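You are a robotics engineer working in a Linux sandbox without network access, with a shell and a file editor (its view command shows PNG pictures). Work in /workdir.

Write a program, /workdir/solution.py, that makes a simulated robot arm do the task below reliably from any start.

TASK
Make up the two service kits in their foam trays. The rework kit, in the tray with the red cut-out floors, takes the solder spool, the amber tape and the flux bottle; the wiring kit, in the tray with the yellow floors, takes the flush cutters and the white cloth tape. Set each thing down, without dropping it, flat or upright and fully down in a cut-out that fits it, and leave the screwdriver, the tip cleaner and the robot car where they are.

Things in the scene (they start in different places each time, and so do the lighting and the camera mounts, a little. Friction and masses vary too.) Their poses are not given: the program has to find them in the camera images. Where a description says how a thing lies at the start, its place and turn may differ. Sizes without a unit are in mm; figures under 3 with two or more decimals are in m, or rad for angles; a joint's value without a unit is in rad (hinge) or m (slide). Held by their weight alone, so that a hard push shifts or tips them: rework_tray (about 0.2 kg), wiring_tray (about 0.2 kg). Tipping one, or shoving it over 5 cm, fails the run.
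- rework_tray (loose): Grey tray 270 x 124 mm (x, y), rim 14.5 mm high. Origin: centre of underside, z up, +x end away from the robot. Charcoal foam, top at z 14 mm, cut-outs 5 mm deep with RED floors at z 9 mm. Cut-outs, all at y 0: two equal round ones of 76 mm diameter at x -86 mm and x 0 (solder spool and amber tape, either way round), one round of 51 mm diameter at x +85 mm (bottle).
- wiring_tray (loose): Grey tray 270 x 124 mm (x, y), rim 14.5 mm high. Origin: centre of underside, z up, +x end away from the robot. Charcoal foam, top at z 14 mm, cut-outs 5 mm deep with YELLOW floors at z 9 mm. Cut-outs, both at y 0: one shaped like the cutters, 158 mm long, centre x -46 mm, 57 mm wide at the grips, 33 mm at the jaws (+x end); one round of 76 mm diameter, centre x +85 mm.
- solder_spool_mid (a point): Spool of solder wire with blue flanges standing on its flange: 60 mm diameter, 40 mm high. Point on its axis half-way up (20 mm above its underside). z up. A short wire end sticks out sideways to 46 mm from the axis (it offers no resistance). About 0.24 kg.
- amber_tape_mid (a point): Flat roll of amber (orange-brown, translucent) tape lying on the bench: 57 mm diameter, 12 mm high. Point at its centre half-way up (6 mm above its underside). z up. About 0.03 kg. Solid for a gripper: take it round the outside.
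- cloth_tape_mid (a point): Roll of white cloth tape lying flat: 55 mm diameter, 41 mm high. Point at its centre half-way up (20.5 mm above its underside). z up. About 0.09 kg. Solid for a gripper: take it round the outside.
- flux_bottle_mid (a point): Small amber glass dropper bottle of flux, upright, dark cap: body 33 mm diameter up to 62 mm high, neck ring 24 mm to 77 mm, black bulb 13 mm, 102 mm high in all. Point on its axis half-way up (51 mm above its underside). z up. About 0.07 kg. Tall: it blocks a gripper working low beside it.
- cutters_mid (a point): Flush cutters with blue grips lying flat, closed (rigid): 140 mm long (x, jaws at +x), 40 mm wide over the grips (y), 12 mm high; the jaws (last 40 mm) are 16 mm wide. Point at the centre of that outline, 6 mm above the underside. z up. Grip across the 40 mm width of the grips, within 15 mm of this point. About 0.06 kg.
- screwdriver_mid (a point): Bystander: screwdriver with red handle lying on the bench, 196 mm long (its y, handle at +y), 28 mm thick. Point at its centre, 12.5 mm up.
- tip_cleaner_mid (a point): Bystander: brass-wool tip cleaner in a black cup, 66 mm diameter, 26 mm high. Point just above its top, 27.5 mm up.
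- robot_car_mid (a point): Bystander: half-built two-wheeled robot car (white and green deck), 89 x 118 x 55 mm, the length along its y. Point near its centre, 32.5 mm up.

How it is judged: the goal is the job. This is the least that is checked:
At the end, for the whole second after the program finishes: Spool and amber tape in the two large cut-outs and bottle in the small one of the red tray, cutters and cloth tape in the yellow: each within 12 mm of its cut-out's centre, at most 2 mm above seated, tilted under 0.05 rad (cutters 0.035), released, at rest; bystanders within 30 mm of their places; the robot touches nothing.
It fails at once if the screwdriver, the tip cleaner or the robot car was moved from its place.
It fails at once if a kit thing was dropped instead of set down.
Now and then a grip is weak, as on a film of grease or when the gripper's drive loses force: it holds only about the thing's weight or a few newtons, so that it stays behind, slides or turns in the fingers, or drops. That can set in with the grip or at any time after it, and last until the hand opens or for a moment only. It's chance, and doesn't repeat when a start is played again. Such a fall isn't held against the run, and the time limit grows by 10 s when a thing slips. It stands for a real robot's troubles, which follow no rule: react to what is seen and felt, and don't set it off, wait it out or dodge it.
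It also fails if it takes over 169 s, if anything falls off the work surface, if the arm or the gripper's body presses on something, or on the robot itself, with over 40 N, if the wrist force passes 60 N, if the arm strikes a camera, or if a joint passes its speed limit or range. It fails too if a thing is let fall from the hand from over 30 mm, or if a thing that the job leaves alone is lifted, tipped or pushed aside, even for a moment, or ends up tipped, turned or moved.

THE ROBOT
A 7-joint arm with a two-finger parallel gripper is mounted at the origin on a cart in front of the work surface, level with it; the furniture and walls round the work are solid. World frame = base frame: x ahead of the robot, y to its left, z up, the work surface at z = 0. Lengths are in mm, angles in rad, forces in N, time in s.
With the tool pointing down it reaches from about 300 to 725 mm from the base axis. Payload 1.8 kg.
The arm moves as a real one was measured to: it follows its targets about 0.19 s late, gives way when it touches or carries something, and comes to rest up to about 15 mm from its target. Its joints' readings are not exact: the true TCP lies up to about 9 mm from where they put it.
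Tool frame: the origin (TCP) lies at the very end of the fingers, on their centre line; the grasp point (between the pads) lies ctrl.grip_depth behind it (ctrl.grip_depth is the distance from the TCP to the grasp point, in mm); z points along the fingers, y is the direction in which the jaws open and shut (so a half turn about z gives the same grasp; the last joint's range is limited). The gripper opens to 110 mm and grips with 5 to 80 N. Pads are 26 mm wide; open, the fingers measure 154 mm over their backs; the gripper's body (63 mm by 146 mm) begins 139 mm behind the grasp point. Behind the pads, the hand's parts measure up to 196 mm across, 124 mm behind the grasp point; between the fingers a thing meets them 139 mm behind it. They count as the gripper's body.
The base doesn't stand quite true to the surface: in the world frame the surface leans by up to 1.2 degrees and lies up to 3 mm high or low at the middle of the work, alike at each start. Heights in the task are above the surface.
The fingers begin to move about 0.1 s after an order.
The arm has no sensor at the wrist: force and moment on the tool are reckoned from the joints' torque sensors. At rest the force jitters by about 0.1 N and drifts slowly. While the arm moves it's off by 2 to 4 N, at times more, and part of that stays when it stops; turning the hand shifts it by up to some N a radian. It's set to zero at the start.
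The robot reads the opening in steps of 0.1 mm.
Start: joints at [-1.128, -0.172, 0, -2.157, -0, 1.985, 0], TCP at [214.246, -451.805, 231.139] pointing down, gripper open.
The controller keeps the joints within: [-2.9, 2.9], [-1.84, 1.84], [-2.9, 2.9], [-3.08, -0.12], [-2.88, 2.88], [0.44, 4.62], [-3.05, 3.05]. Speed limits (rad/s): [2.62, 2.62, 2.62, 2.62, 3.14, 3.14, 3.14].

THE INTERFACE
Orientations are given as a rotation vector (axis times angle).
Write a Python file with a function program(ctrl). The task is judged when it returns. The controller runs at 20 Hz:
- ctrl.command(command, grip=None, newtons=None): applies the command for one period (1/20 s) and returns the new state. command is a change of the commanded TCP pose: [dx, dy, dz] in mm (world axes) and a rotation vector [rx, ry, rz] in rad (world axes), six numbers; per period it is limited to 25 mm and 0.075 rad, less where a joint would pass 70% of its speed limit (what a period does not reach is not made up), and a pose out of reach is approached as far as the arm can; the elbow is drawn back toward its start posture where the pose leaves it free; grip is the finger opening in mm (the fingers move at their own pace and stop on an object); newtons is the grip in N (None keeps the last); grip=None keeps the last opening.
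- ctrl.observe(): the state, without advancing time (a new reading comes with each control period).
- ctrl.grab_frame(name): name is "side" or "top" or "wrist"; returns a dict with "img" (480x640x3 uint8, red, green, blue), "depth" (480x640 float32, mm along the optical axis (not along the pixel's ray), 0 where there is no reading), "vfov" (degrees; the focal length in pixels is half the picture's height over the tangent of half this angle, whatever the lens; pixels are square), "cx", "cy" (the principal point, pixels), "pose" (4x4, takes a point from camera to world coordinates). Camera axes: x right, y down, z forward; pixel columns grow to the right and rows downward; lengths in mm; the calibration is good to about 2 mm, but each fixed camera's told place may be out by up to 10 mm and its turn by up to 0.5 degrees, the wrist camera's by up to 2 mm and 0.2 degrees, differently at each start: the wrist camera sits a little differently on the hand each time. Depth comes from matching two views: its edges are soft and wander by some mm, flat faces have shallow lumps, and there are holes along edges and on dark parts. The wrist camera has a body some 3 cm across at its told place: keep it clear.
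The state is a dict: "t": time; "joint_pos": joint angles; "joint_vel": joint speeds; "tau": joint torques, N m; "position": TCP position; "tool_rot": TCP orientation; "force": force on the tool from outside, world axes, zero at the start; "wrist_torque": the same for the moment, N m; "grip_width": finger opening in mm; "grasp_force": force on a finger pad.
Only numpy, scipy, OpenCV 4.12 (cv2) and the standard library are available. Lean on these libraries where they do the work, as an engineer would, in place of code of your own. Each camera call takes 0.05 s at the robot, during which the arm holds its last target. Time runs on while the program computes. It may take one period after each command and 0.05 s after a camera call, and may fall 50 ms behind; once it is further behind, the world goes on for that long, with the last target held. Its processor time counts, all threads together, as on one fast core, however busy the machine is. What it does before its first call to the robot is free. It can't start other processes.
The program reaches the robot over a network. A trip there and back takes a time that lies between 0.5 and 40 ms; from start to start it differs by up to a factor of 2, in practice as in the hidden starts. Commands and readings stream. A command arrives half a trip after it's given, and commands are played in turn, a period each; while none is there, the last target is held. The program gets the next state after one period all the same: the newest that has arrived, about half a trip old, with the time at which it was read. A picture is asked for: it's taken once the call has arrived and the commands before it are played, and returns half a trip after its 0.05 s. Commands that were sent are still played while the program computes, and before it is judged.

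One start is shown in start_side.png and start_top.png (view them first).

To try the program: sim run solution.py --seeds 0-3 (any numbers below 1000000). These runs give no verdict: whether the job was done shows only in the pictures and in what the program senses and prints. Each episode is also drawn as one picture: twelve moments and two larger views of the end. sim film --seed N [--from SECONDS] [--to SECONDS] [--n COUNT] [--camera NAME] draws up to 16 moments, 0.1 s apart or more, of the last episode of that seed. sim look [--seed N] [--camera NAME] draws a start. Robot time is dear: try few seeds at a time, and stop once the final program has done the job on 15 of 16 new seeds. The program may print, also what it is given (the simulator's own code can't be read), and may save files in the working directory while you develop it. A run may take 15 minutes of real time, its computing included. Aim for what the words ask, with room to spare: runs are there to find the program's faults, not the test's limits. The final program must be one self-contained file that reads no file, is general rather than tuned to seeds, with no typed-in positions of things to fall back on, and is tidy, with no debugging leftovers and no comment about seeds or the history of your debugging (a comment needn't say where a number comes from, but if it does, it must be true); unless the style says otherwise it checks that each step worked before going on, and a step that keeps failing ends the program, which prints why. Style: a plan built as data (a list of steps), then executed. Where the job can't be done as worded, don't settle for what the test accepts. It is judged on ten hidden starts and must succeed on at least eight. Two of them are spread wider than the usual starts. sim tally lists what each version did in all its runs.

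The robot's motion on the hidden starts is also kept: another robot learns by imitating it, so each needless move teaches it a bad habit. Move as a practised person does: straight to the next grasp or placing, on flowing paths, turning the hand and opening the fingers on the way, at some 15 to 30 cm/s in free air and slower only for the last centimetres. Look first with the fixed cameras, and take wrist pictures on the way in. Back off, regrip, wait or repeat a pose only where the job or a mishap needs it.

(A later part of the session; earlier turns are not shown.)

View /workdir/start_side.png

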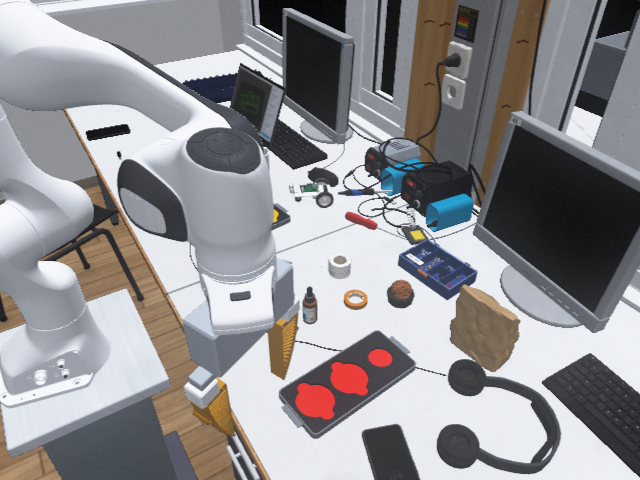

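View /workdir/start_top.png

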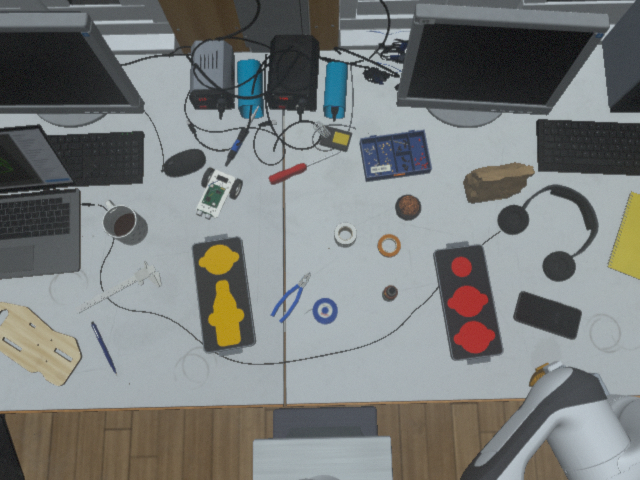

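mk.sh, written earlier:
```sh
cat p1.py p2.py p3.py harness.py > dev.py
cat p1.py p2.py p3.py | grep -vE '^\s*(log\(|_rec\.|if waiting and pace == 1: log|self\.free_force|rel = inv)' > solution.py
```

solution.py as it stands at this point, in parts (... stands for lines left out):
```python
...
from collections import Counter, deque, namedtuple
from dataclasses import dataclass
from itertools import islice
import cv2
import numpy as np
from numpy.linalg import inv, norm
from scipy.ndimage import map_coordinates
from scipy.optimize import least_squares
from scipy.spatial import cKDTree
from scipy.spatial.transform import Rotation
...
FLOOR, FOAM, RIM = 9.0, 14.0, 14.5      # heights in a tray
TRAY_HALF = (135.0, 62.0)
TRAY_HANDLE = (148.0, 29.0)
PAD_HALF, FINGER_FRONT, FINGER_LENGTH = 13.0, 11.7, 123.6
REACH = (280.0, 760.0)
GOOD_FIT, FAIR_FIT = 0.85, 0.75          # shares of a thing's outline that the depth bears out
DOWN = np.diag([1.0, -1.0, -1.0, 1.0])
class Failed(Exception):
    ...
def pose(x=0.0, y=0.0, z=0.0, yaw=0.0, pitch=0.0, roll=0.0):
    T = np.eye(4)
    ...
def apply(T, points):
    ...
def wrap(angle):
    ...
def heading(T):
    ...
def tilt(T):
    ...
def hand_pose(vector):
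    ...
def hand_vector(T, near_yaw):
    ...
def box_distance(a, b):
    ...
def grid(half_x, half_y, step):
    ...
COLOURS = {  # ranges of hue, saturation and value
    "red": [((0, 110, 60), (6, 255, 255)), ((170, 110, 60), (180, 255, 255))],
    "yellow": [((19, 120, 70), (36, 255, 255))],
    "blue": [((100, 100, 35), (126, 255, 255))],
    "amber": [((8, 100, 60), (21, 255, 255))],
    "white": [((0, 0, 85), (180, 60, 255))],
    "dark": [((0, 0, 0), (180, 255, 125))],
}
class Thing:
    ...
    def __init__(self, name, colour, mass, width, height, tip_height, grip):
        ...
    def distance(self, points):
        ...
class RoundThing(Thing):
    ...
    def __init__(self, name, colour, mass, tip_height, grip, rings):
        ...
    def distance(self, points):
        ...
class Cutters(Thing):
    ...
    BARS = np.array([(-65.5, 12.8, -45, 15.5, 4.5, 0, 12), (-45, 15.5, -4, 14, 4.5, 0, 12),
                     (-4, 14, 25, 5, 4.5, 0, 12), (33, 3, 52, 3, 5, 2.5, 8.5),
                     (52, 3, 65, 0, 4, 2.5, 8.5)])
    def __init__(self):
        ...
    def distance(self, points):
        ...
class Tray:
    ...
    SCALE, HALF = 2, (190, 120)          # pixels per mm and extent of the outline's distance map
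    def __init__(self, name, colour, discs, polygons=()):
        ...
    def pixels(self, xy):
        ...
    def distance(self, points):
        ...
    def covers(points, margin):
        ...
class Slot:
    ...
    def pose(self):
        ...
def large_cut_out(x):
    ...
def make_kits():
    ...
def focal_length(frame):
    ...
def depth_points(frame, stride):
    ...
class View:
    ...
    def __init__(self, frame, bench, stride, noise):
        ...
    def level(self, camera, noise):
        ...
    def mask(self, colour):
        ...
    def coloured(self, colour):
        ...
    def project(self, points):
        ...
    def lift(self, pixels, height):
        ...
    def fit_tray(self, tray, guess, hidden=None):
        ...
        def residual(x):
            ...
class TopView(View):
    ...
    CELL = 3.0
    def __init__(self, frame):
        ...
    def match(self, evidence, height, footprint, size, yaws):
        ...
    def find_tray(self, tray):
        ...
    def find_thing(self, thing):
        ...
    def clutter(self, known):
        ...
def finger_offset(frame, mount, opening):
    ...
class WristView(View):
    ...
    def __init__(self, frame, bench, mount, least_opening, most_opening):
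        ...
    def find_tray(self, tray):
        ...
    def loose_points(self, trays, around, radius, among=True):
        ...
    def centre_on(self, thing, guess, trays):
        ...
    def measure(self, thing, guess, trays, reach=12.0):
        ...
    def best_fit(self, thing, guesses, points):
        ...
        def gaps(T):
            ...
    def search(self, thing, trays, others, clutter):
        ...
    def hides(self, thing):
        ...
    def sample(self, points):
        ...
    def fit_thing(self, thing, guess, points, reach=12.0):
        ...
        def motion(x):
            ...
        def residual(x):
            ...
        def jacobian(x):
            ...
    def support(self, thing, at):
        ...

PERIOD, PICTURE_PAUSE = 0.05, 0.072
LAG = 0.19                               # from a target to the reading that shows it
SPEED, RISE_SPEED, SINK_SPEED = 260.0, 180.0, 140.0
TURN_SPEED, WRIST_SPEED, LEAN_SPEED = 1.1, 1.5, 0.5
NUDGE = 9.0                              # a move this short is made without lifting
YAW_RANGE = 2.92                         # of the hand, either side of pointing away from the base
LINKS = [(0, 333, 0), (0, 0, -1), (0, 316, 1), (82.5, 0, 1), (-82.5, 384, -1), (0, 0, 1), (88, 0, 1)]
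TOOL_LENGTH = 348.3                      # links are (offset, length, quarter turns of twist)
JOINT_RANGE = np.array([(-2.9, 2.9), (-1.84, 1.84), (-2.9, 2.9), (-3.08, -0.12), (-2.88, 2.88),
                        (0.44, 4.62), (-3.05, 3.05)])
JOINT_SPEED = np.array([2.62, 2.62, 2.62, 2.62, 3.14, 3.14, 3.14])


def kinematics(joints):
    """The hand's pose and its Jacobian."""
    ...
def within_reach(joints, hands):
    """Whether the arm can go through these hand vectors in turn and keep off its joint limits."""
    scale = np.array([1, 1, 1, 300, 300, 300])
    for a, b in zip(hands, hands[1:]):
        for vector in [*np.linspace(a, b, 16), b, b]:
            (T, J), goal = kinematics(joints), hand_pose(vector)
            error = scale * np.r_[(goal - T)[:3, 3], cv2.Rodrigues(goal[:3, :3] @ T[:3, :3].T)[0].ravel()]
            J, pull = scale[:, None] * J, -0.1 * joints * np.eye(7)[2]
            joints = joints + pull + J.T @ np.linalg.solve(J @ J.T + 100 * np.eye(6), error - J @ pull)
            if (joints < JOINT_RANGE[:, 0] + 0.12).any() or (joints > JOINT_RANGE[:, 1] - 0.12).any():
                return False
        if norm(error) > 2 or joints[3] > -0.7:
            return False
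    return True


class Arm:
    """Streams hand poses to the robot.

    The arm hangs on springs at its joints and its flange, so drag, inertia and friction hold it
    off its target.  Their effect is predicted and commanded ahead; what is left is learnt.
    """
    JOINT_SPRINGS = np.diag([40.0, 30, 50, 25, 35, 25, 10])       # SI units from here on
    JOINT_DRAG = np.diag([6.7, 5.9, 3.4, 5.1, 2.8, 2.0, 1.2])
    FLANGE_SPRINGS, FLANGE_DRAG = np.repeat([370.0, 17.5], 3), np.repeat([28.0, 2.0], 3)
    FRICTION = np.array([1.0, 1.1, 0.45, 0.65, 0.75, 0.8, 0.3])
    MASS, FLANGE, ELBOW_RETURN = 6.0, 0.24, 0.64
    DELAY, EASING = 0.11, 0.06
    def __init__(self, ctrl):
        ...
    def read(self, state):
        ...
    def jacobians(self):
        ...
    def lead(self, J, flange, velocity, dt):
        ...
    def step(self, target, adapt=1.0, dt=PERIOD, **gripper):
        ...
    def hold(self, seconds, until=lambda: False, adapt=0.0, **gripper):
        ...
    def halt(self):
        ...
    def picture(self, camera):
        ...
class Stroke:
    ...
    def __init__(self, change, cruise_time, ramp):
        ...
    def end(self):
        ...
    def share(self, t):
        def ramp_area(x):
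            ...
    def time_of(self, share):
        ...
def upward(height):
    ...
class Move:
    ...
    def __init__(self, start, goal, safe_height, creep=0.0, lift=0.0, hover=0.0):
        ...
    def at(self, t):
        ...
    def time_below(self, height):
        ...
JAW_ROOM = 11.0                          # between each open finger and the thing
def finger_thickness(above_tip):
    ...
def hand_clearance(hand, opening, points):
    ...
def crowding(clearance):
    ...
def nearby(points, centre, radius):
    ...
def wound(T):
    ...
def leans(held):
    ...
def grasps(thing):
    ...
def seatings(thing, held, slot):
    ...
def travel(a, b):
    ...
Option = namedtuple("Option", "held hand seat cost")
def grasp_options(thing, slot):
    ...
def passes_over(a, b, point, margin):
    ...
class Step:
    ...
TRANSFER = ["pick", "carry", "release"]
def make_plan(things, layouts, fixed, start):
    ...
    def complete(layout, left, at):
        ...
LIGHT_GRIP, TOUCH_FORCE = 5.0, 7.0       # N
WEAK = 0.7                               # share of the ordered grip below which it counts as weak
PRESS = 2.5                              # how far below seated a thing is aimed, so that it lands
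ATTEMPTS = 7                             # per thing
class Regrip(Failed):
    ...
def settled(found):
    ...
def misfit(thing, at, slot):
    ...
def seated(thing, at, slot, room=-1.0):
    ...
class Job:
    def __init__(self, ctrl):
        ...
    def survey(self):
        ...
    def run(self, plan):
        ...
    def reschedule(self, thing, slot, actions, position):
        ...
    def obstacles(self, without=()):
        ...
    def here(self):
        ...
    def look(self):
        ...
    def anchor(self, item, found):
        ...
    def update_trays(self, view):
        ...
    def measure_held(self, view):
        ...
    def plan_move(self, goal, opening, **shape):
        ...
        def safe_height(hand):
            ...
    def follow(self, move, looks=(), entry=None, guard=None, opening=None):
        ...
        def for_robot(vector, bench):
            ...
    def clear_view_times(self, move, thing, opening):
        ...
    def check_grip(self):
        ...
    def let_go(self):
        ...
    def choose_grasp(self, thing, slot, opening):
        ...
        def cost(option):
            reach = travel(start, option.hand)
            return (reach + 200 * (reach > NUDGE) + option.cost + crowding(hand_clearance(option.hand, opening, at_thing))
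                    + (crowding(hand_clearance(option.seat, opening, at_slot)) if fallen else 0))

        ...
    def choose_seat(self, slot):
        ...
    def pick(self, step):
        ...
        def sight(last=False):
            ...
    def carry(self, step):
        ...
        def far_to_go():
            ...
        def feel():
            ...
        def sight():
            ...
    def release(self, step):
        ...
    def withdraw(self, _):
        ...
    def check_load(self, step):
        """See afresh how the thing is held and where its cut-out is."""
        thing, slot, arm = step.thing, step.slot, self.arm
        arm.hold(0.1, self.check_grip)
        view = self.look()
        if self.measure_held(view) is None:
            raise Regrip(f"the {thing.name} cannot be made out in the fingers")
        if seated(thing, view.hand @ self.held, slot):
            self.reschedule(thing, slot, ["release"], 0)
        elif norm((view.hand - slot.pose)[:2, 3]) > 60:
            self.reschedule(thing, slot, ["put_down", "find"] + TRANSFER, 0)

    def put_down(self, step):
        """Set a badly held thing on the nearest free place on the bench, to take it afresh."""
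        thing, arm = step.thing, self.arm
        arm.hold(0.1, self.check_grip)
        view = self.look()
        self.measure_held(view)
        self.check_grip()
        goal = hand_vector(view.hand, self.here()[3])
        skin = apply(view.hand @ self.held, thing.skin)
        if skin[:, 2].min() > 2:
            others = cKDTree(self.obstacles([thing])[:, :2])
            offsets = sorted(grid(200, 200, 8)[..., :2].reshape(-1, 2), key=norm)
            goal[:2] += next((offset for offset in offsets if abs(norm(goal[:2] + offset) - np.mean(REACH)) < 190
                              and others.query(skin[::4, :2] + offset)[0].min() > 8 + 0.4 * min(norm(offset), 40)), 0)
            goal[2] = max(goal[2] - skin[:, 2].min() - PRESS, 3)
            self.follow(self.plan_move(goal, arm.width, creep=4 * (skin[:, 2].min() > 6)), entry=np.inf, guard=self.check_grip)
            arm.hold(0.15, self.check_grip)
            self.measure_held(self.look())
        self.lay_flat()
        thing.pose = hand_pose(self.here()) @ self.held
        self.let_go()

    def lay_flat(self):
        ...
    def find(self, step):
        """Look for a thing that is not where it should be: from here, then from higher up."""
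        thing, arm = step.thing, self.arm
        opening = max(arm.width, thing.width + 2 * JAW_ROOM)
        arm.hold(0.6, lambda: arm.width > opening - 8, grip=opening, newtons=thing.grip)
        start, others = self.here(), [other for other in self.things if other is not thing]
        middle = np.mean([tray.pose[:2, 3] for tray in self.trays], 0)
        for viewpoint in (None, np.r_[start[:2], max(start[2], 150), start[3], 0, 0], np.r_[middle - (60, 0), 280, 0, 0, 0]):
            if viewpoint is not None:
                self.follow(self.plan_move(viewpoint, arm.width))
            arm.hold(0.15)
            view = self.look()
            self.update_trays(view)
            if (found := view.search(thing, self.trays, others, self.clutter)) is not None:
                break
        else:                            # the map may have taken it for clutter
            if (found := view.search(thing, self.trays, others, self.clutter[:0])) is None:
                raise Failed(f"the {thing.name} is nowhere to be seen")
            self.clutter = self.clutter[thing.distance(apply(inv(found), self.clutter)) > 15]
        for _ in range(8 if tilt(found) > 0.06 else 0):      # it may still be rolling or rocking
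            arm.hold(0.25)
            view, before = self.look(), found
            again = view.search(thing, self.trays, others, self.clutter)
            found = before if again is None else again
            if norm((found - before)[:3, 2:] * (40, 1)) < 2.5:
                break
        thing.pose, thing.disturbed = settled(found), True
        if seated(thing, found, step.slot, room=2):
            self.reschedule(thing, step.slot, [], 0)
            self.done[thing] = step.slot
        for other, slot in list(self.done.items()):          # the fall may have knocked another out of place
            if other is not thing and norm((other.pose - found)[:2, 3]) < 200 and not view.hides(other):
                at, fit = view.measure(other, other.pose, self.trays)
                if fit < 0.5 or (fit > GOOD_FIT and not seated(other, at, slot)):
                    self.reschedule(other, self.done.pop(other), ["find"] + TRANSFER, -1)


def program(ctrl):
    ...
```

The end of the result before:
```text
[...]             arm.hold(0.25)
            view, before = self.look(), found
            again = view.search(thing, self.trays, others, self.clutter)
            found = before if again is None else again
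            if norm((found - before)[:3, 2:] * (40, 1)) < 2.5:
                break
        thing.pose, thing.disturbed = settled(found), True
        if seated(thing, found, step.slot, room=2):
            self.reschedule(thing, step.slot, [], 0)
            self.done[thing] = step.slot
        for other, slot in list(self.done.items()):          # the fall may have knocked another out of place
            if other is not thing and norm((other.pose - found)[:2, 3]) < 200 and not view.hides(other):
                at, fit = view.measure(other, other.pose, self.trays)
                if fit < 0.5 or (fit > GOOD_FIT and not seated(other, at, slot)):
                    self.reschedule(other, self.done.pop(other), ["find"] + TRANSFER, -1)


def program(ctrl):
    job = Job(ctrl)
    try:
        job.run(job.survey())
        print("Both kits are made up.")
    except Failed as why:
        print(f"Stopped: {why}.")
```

```bash
cd /workdir && python3 - <<'E'
import re
def sub(f,a,b):
    s=open(f).read(); assert s.count(a)==1,(f,a,s.count(a)); open(f,'w').write(s.replace(a,b))
sub('p2.py','''LINKS = [(0, 333, 0), (0, 0, -1), (0, 316, 1), (82.5, 0, 1), (-82.5, 384, -1), (0, 0, 1), (88, 0, 1)]
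TOOL_LENGTH = 348.3                      # links are (offset, length, quarter turns of twist)
''','''# Each link is (offset, length, quarter turns of twist).
LINKS = [(0, 333, 0), (0, 0, -1), (0, 316, 1), (82.5, 0, 1), (-82.5, 384, -1), (0, 0, 1), (88, 0, 1)]
TOOL_LENGTH = 348.3
''')
sub('p2.py','# SI units from here on','# these constants are in SI units')
sub('p3.py','''"""See afresh how the thing is held and where its cut-out is."""''','''"""See afresh how the thing is held, and decide how to go on with it."""''')
sub('p3.py','''            return (reach + 200 * (reach > NUDGE) + option.cost + crowding(hand_clearance(option.hand, opening, at_thing))
''','''            return (reach + 200 * (reach > NUDGE) + option.cost
                    + crowding(hand_clearance(option.hand, opening, at_thing))
''')
sub('p3.py','''            self.follow(self.plan_move(goal, arm.width, creep=4 * (skin[:, 2].min() > 6)), entry=np.inf, guard=self.check_grip)
''','''            move = self.plan_move(goal, arm.width, creep=4 * (skin[:, 2].min() > 6))
            self.follow(move, entry=np.inf, guard=self.check_grip)
''')
sub('p3.py','''        for viewpoint in (None, np.r_[start[:2], max(start[2], 150), start[3], 0, 0], np.r_[middle - (60, 0), 280, 0, 0, 0]):
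''','''        above = np.r_[start[:2], max(start[2], 150), start[3], 0, 0]
        for viewpoint in (None, above, np.r_[middle - (60, 0), 280, 0, 0, 0]):
''')
E
sh mk.sh; awk 'length>120{print FILENAME": "FNR}' solution.py; python3 -m pyflakes solution.py 2>&1 | head; grep -nE 'log|_rec|seed' solution.py; python3 -c "import solution"; sim run solution.py --seeds 100-103
```

```text
278:        edge = cv2.morphologyEx(floors, cv2.MORPH_GRADIENT, np.ones((3, 3), np.uint8)) > 0
396:        own = cv2.morphologyEx(own, cv2.MORPH_OPEN, np.ones((2, 2), np.uint8))
402:        hidden = cv2.morphologyEx(hidden, cv2.MORPH_OPEN, np.ones((2, 2), np.uint8))
seed 100: ran (32.77 s, 0.51 s of it while the program computed)
  peaks (forces smoothed over 0.04 s; joint_speed as a share of its limit): {'wrist_N': 10.37, 'joint_speed': 0.41}
  printed:
    5.7 s: cutters seated, 2.5 mm off centre.
    11.5 s: amber tape seated, 0.9 mm off centre.
    16.3 s: solder spool seated, 0.3 mm off centre.
    19.9 s: the grip on the flux bottle is weak; trying again.
    24.7 s: flux bottle seated, 1.5 mm off centre.
    30.5 s: cloth tape seated, 1.0 mm off centre.
    Both kits are made up.
seed 101: ran (38.45 s, 0.42 s of it while the program computed)
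  peaks (forces smoothed over 0.04 s; joint_speed as a share of its limit): {'wrist_N': 3.88, 'joint_speed': 0.36}
  printed:
    8.2 s: cutters seated, 0.3 mm off centre.
    12.6 s: the grip on the flux bottle is weak; trying again.
    18.4 s: flux bottle seated, 1.5 mm off centre.
    24.7 s: cloth tape seated, 0.5 mm off centre.
    30.8 s: solder spool seated, 1.2 mm off centre.
    36.2 s: amber tape seated, 1.3 mm off centre.
    Both kits are made up.
seed 102: ran (32.57 s, 0.5 s of it while the program computed)
  peaks (forces smoothed over 0.04 s; joint_speed as a share of its limit): {'wrist_N': 3.34, 'joint_speed': 0.36}
  printed:
    7.0 s: amber tape seated, 0.7 mm off centre.
    11.8 s: solder spool seated, 1.4 mm off centre.
    17.5 s: cloth tape seated, 1.3 mm off centre.
    23.9 s: flux bottle seated, 1.0 mm off centre.
    30.4 s: cutters seated, 1.6 mm off centre.
    Both kits are made up.
seed 103: ran (34.57 s, 0.38 s of it while the program computed)
  peaks (forces smoothed over 0.04 s; joint_speed as a share of its limit): {'wrist_N': 3.66, 'joint_speed': 0.52}
  printed:
    7.4 s: solder spool seated, 1.5 mm off centre.
    15.0 s: cutters seated, 1.3 mm off centre.
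    20.2 s: cloth tape seated, 0.4 mm off centre.
    27.0 s: flux bottle seated, 1.1 mm off centre.
    32.3 s: amber tape seated, 1.4 mm off centre.
    Both kits are made up.
seed 100 drawn, picture: /workdir/pics/film_40_100.png
seed 101 drawn, picture: /workdir/pics/film_40_101.png
seed 102 drawn, picture: /workdir/pics/film_40_102.png
seed 103 drawn, picture: /workdir/pics/film_40_103.png
4 run
```

View /workdir/pics/film_40_100.png

View /workdir/pics/film_40_101.png

View /workdir/pics/film_40_102.png

View /workdir/pics/film_40_103.png

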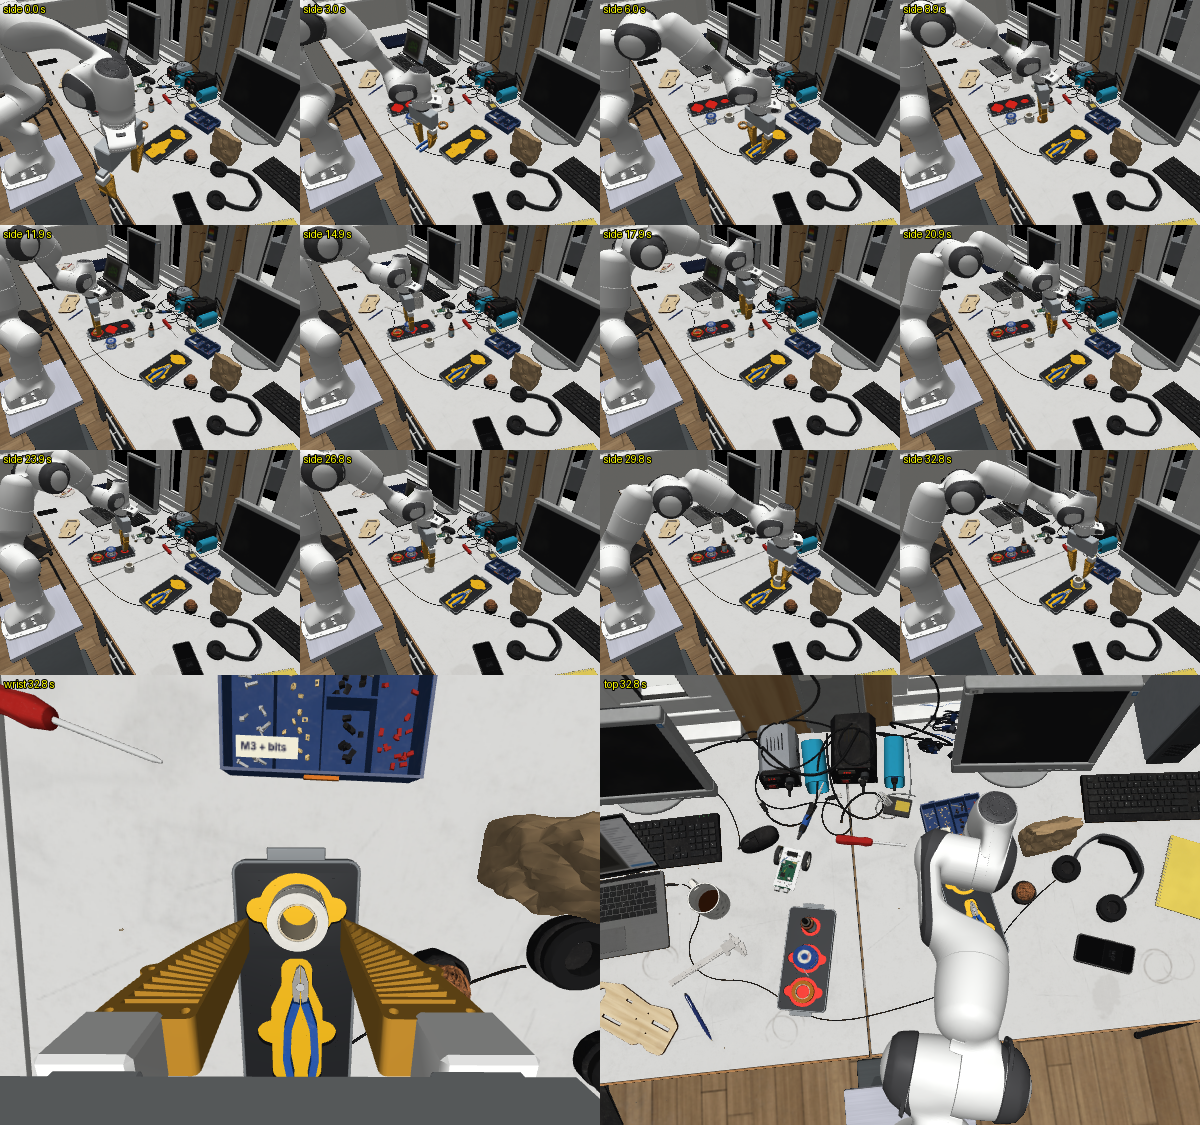

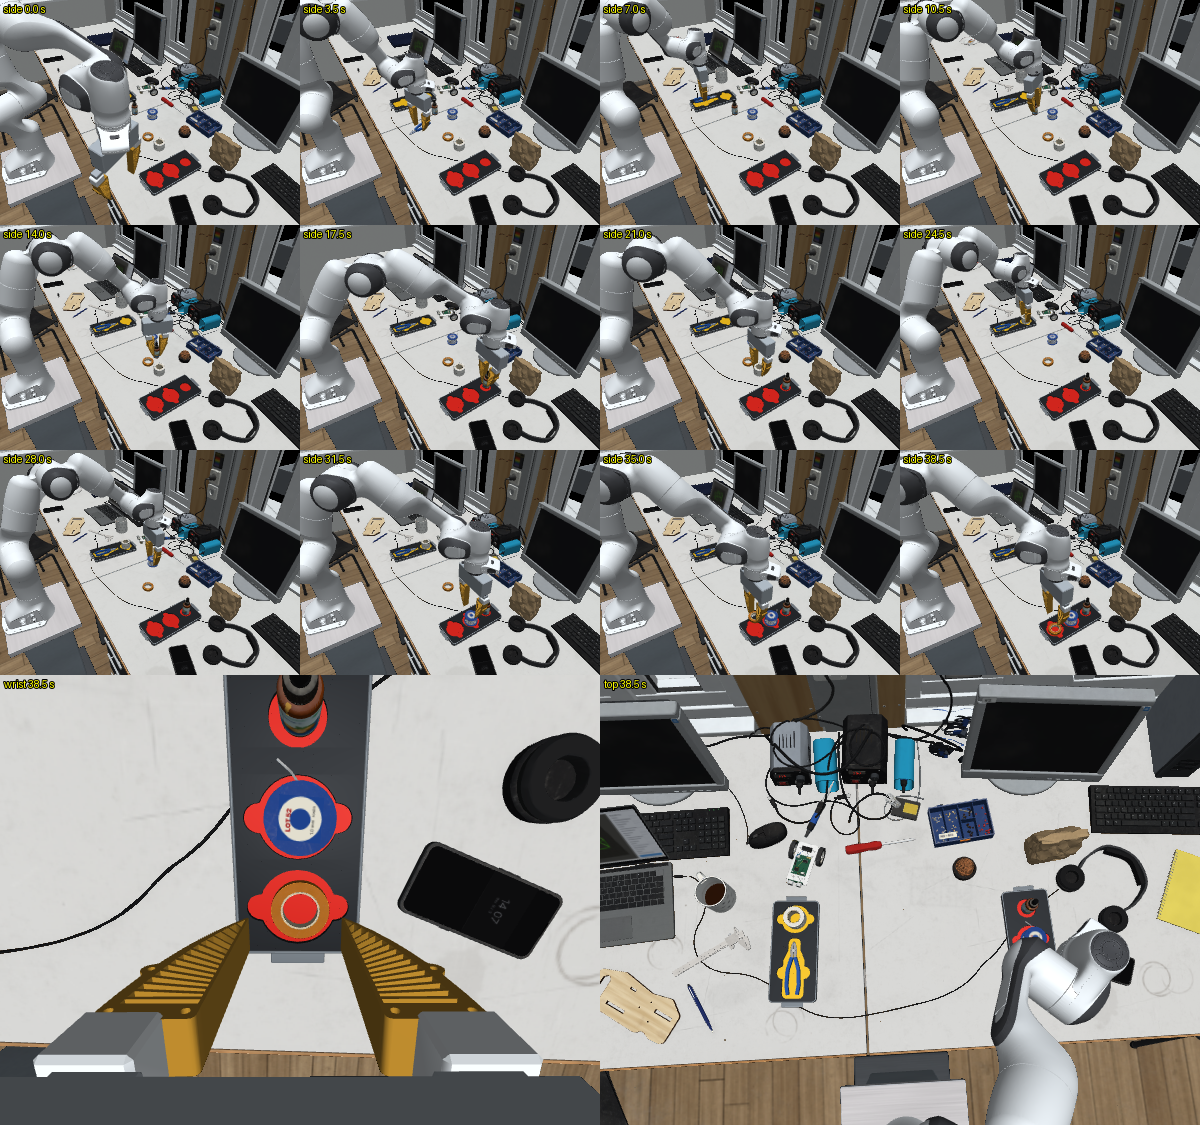

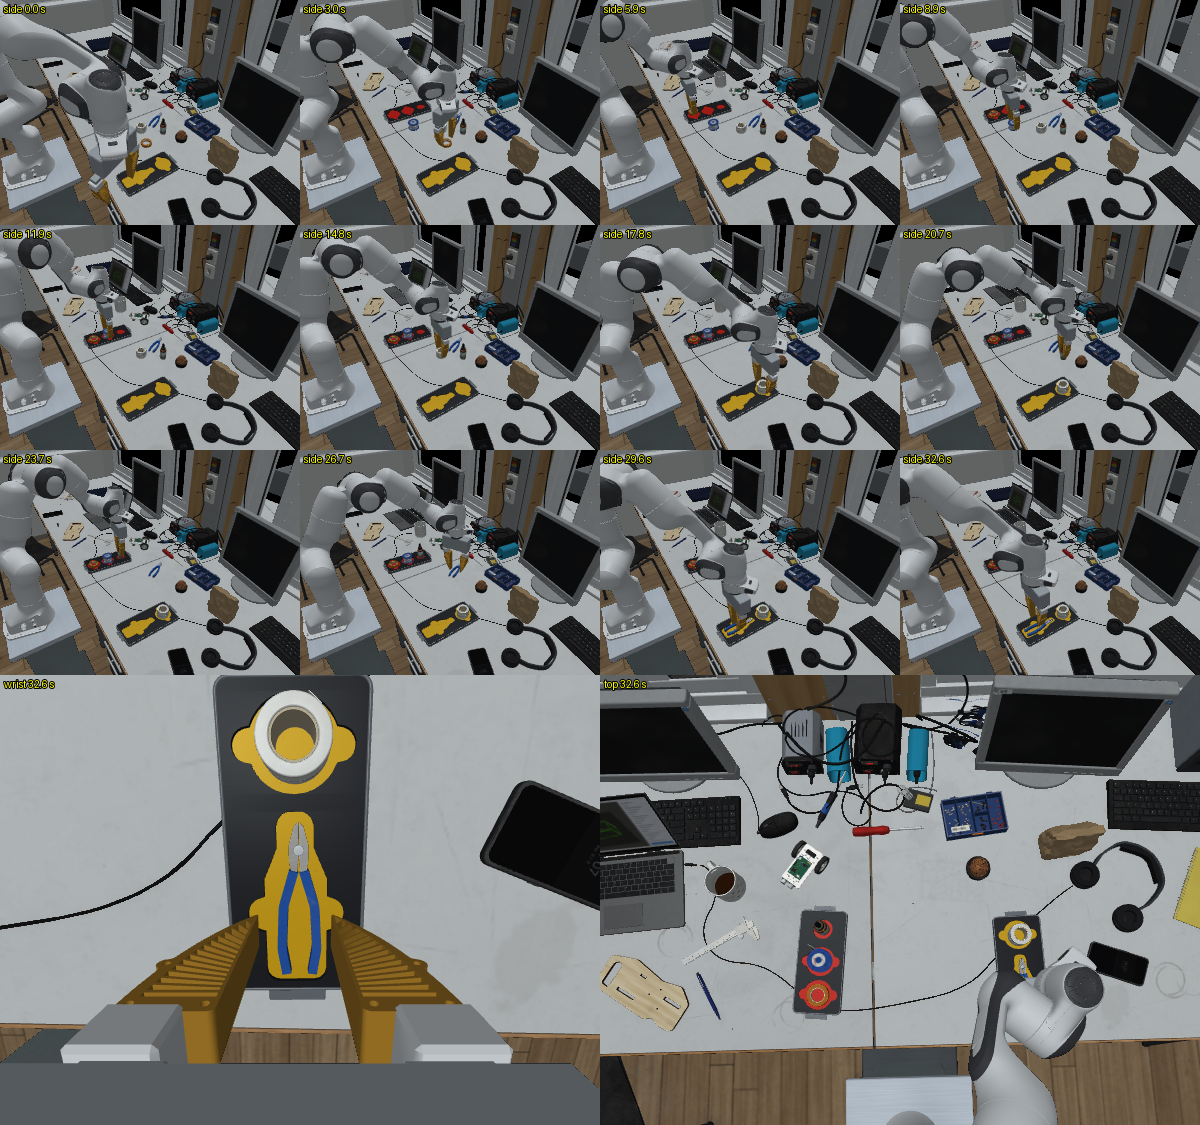

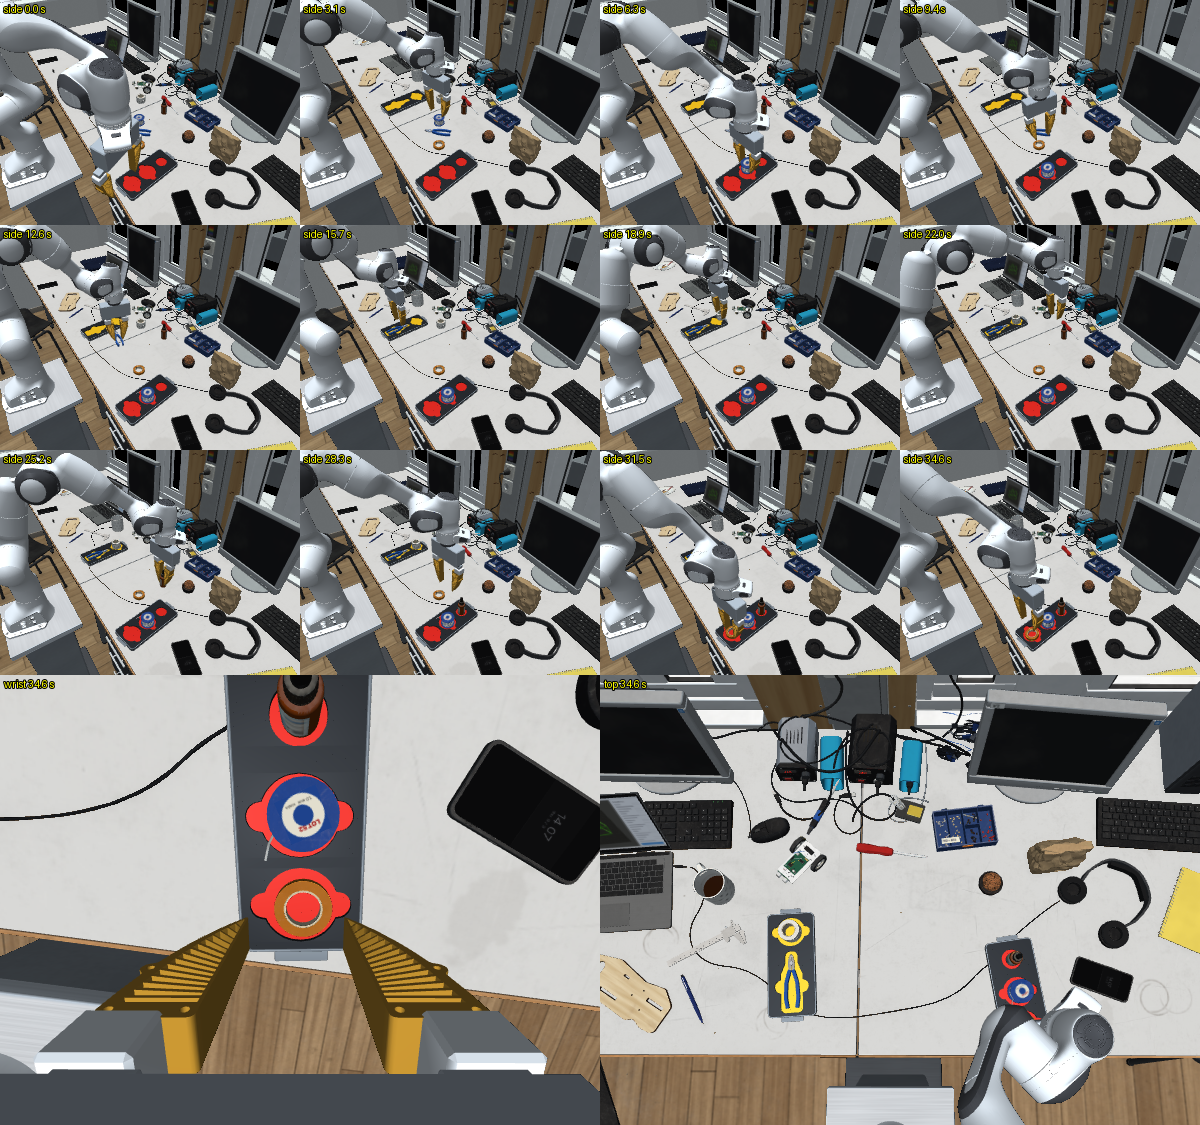

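```bash
cd /workdir && sim run solution.py --seeds 104-107
```

```text
seed 104: ran (32.0 s, 0.32 s of it while the program computed)
  peaks (forces smoothed over 0.04 s; joint_speed as a share of its limit): {'wrist_N': 4.68, 'joint_speed': 0.58}
  printed:
    6.2 s: cutters seated, 1.6 mm off centre.
    12.1 s: cloth tape seated, 1.8 mm off centre.
    18.5 s: solder spool seated, 0.6 mm off centre.
    24.5 s: flux bottle seated, 0.2 mm off centre.
    29.7 s: amber tape seated, 1.3 mm off centre.
    Both kits are made up.
seed 105: ran (33.01 s, 0.43 s of it while the program computed)
  peaks (forces smoothed over 0.04 s; joint_speed as a share of its limit): {'wrist_N': 5.48, 'joint_speed': 0.3}
  printed:
    7.7 s: flux bottle seated, 1.2 mm off centre.
    13.0 s: amber tape seated, 2.1 mm off centre.
    18.8 s: cloth tape seated, 1.4 mm off centre.
    24.7 s: solder spool seated, 2.9 mm off centre.
    30.8 s: cutters seated, 0.6 mm off centre.
    Both kits are made up.
seed 106: ran (32.96 s, 0.72 s of it while the program computed)
  peaks (forces smoothed over 0.04 s; joint_speed as a share of its limit): {'wrist_N': 4.16, 'joint_speed': 0.37}
  printed:
    6.7 s: flux bottle seated, 1.5 mm off centre.
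    12.6 s: amber tape seated, 0.8 mm off centre.
    18.5 s: cloth tape seated, 3.6 mm off centre.
    24.0 s: cutters seated, 1.4 mm off centre.
    30.7 s: solder spool seated, 1.4 mm off centre.
    Both kits are made up.
seed 107: ran (33.79 s, 0.47 s of it while the program computed)
  peaks (forces smoothed over 0.04 s; joint_speed as a share of its limit): {'wrist_N': 5.11, 'joint_speed': 0.51}
  printed:
    6.1 s: cloth tape seated, 0.7 mm off centre.
    12.5 s: flux bottle seated, 0.8 mm off centre.
    18.0 s: solder spool seated, 0.4 mm off centre.
    24.1 s: amber tape seated, 1.5 mm off centre.
    31.6 s: cutters seated, 0.2 mm off centre.
    Both kits are made up.
seed 104 drawn, picture: /workdir/pics/film_44_104.png
seed 105 drawn, picture: /workdir/pics/film_44_105.png
seed 106 drawn, picture: /workdir/pics/film_44_106.png
seed 107 drawn, picture: /workdir/pics/film_44_107.png
4 run
```

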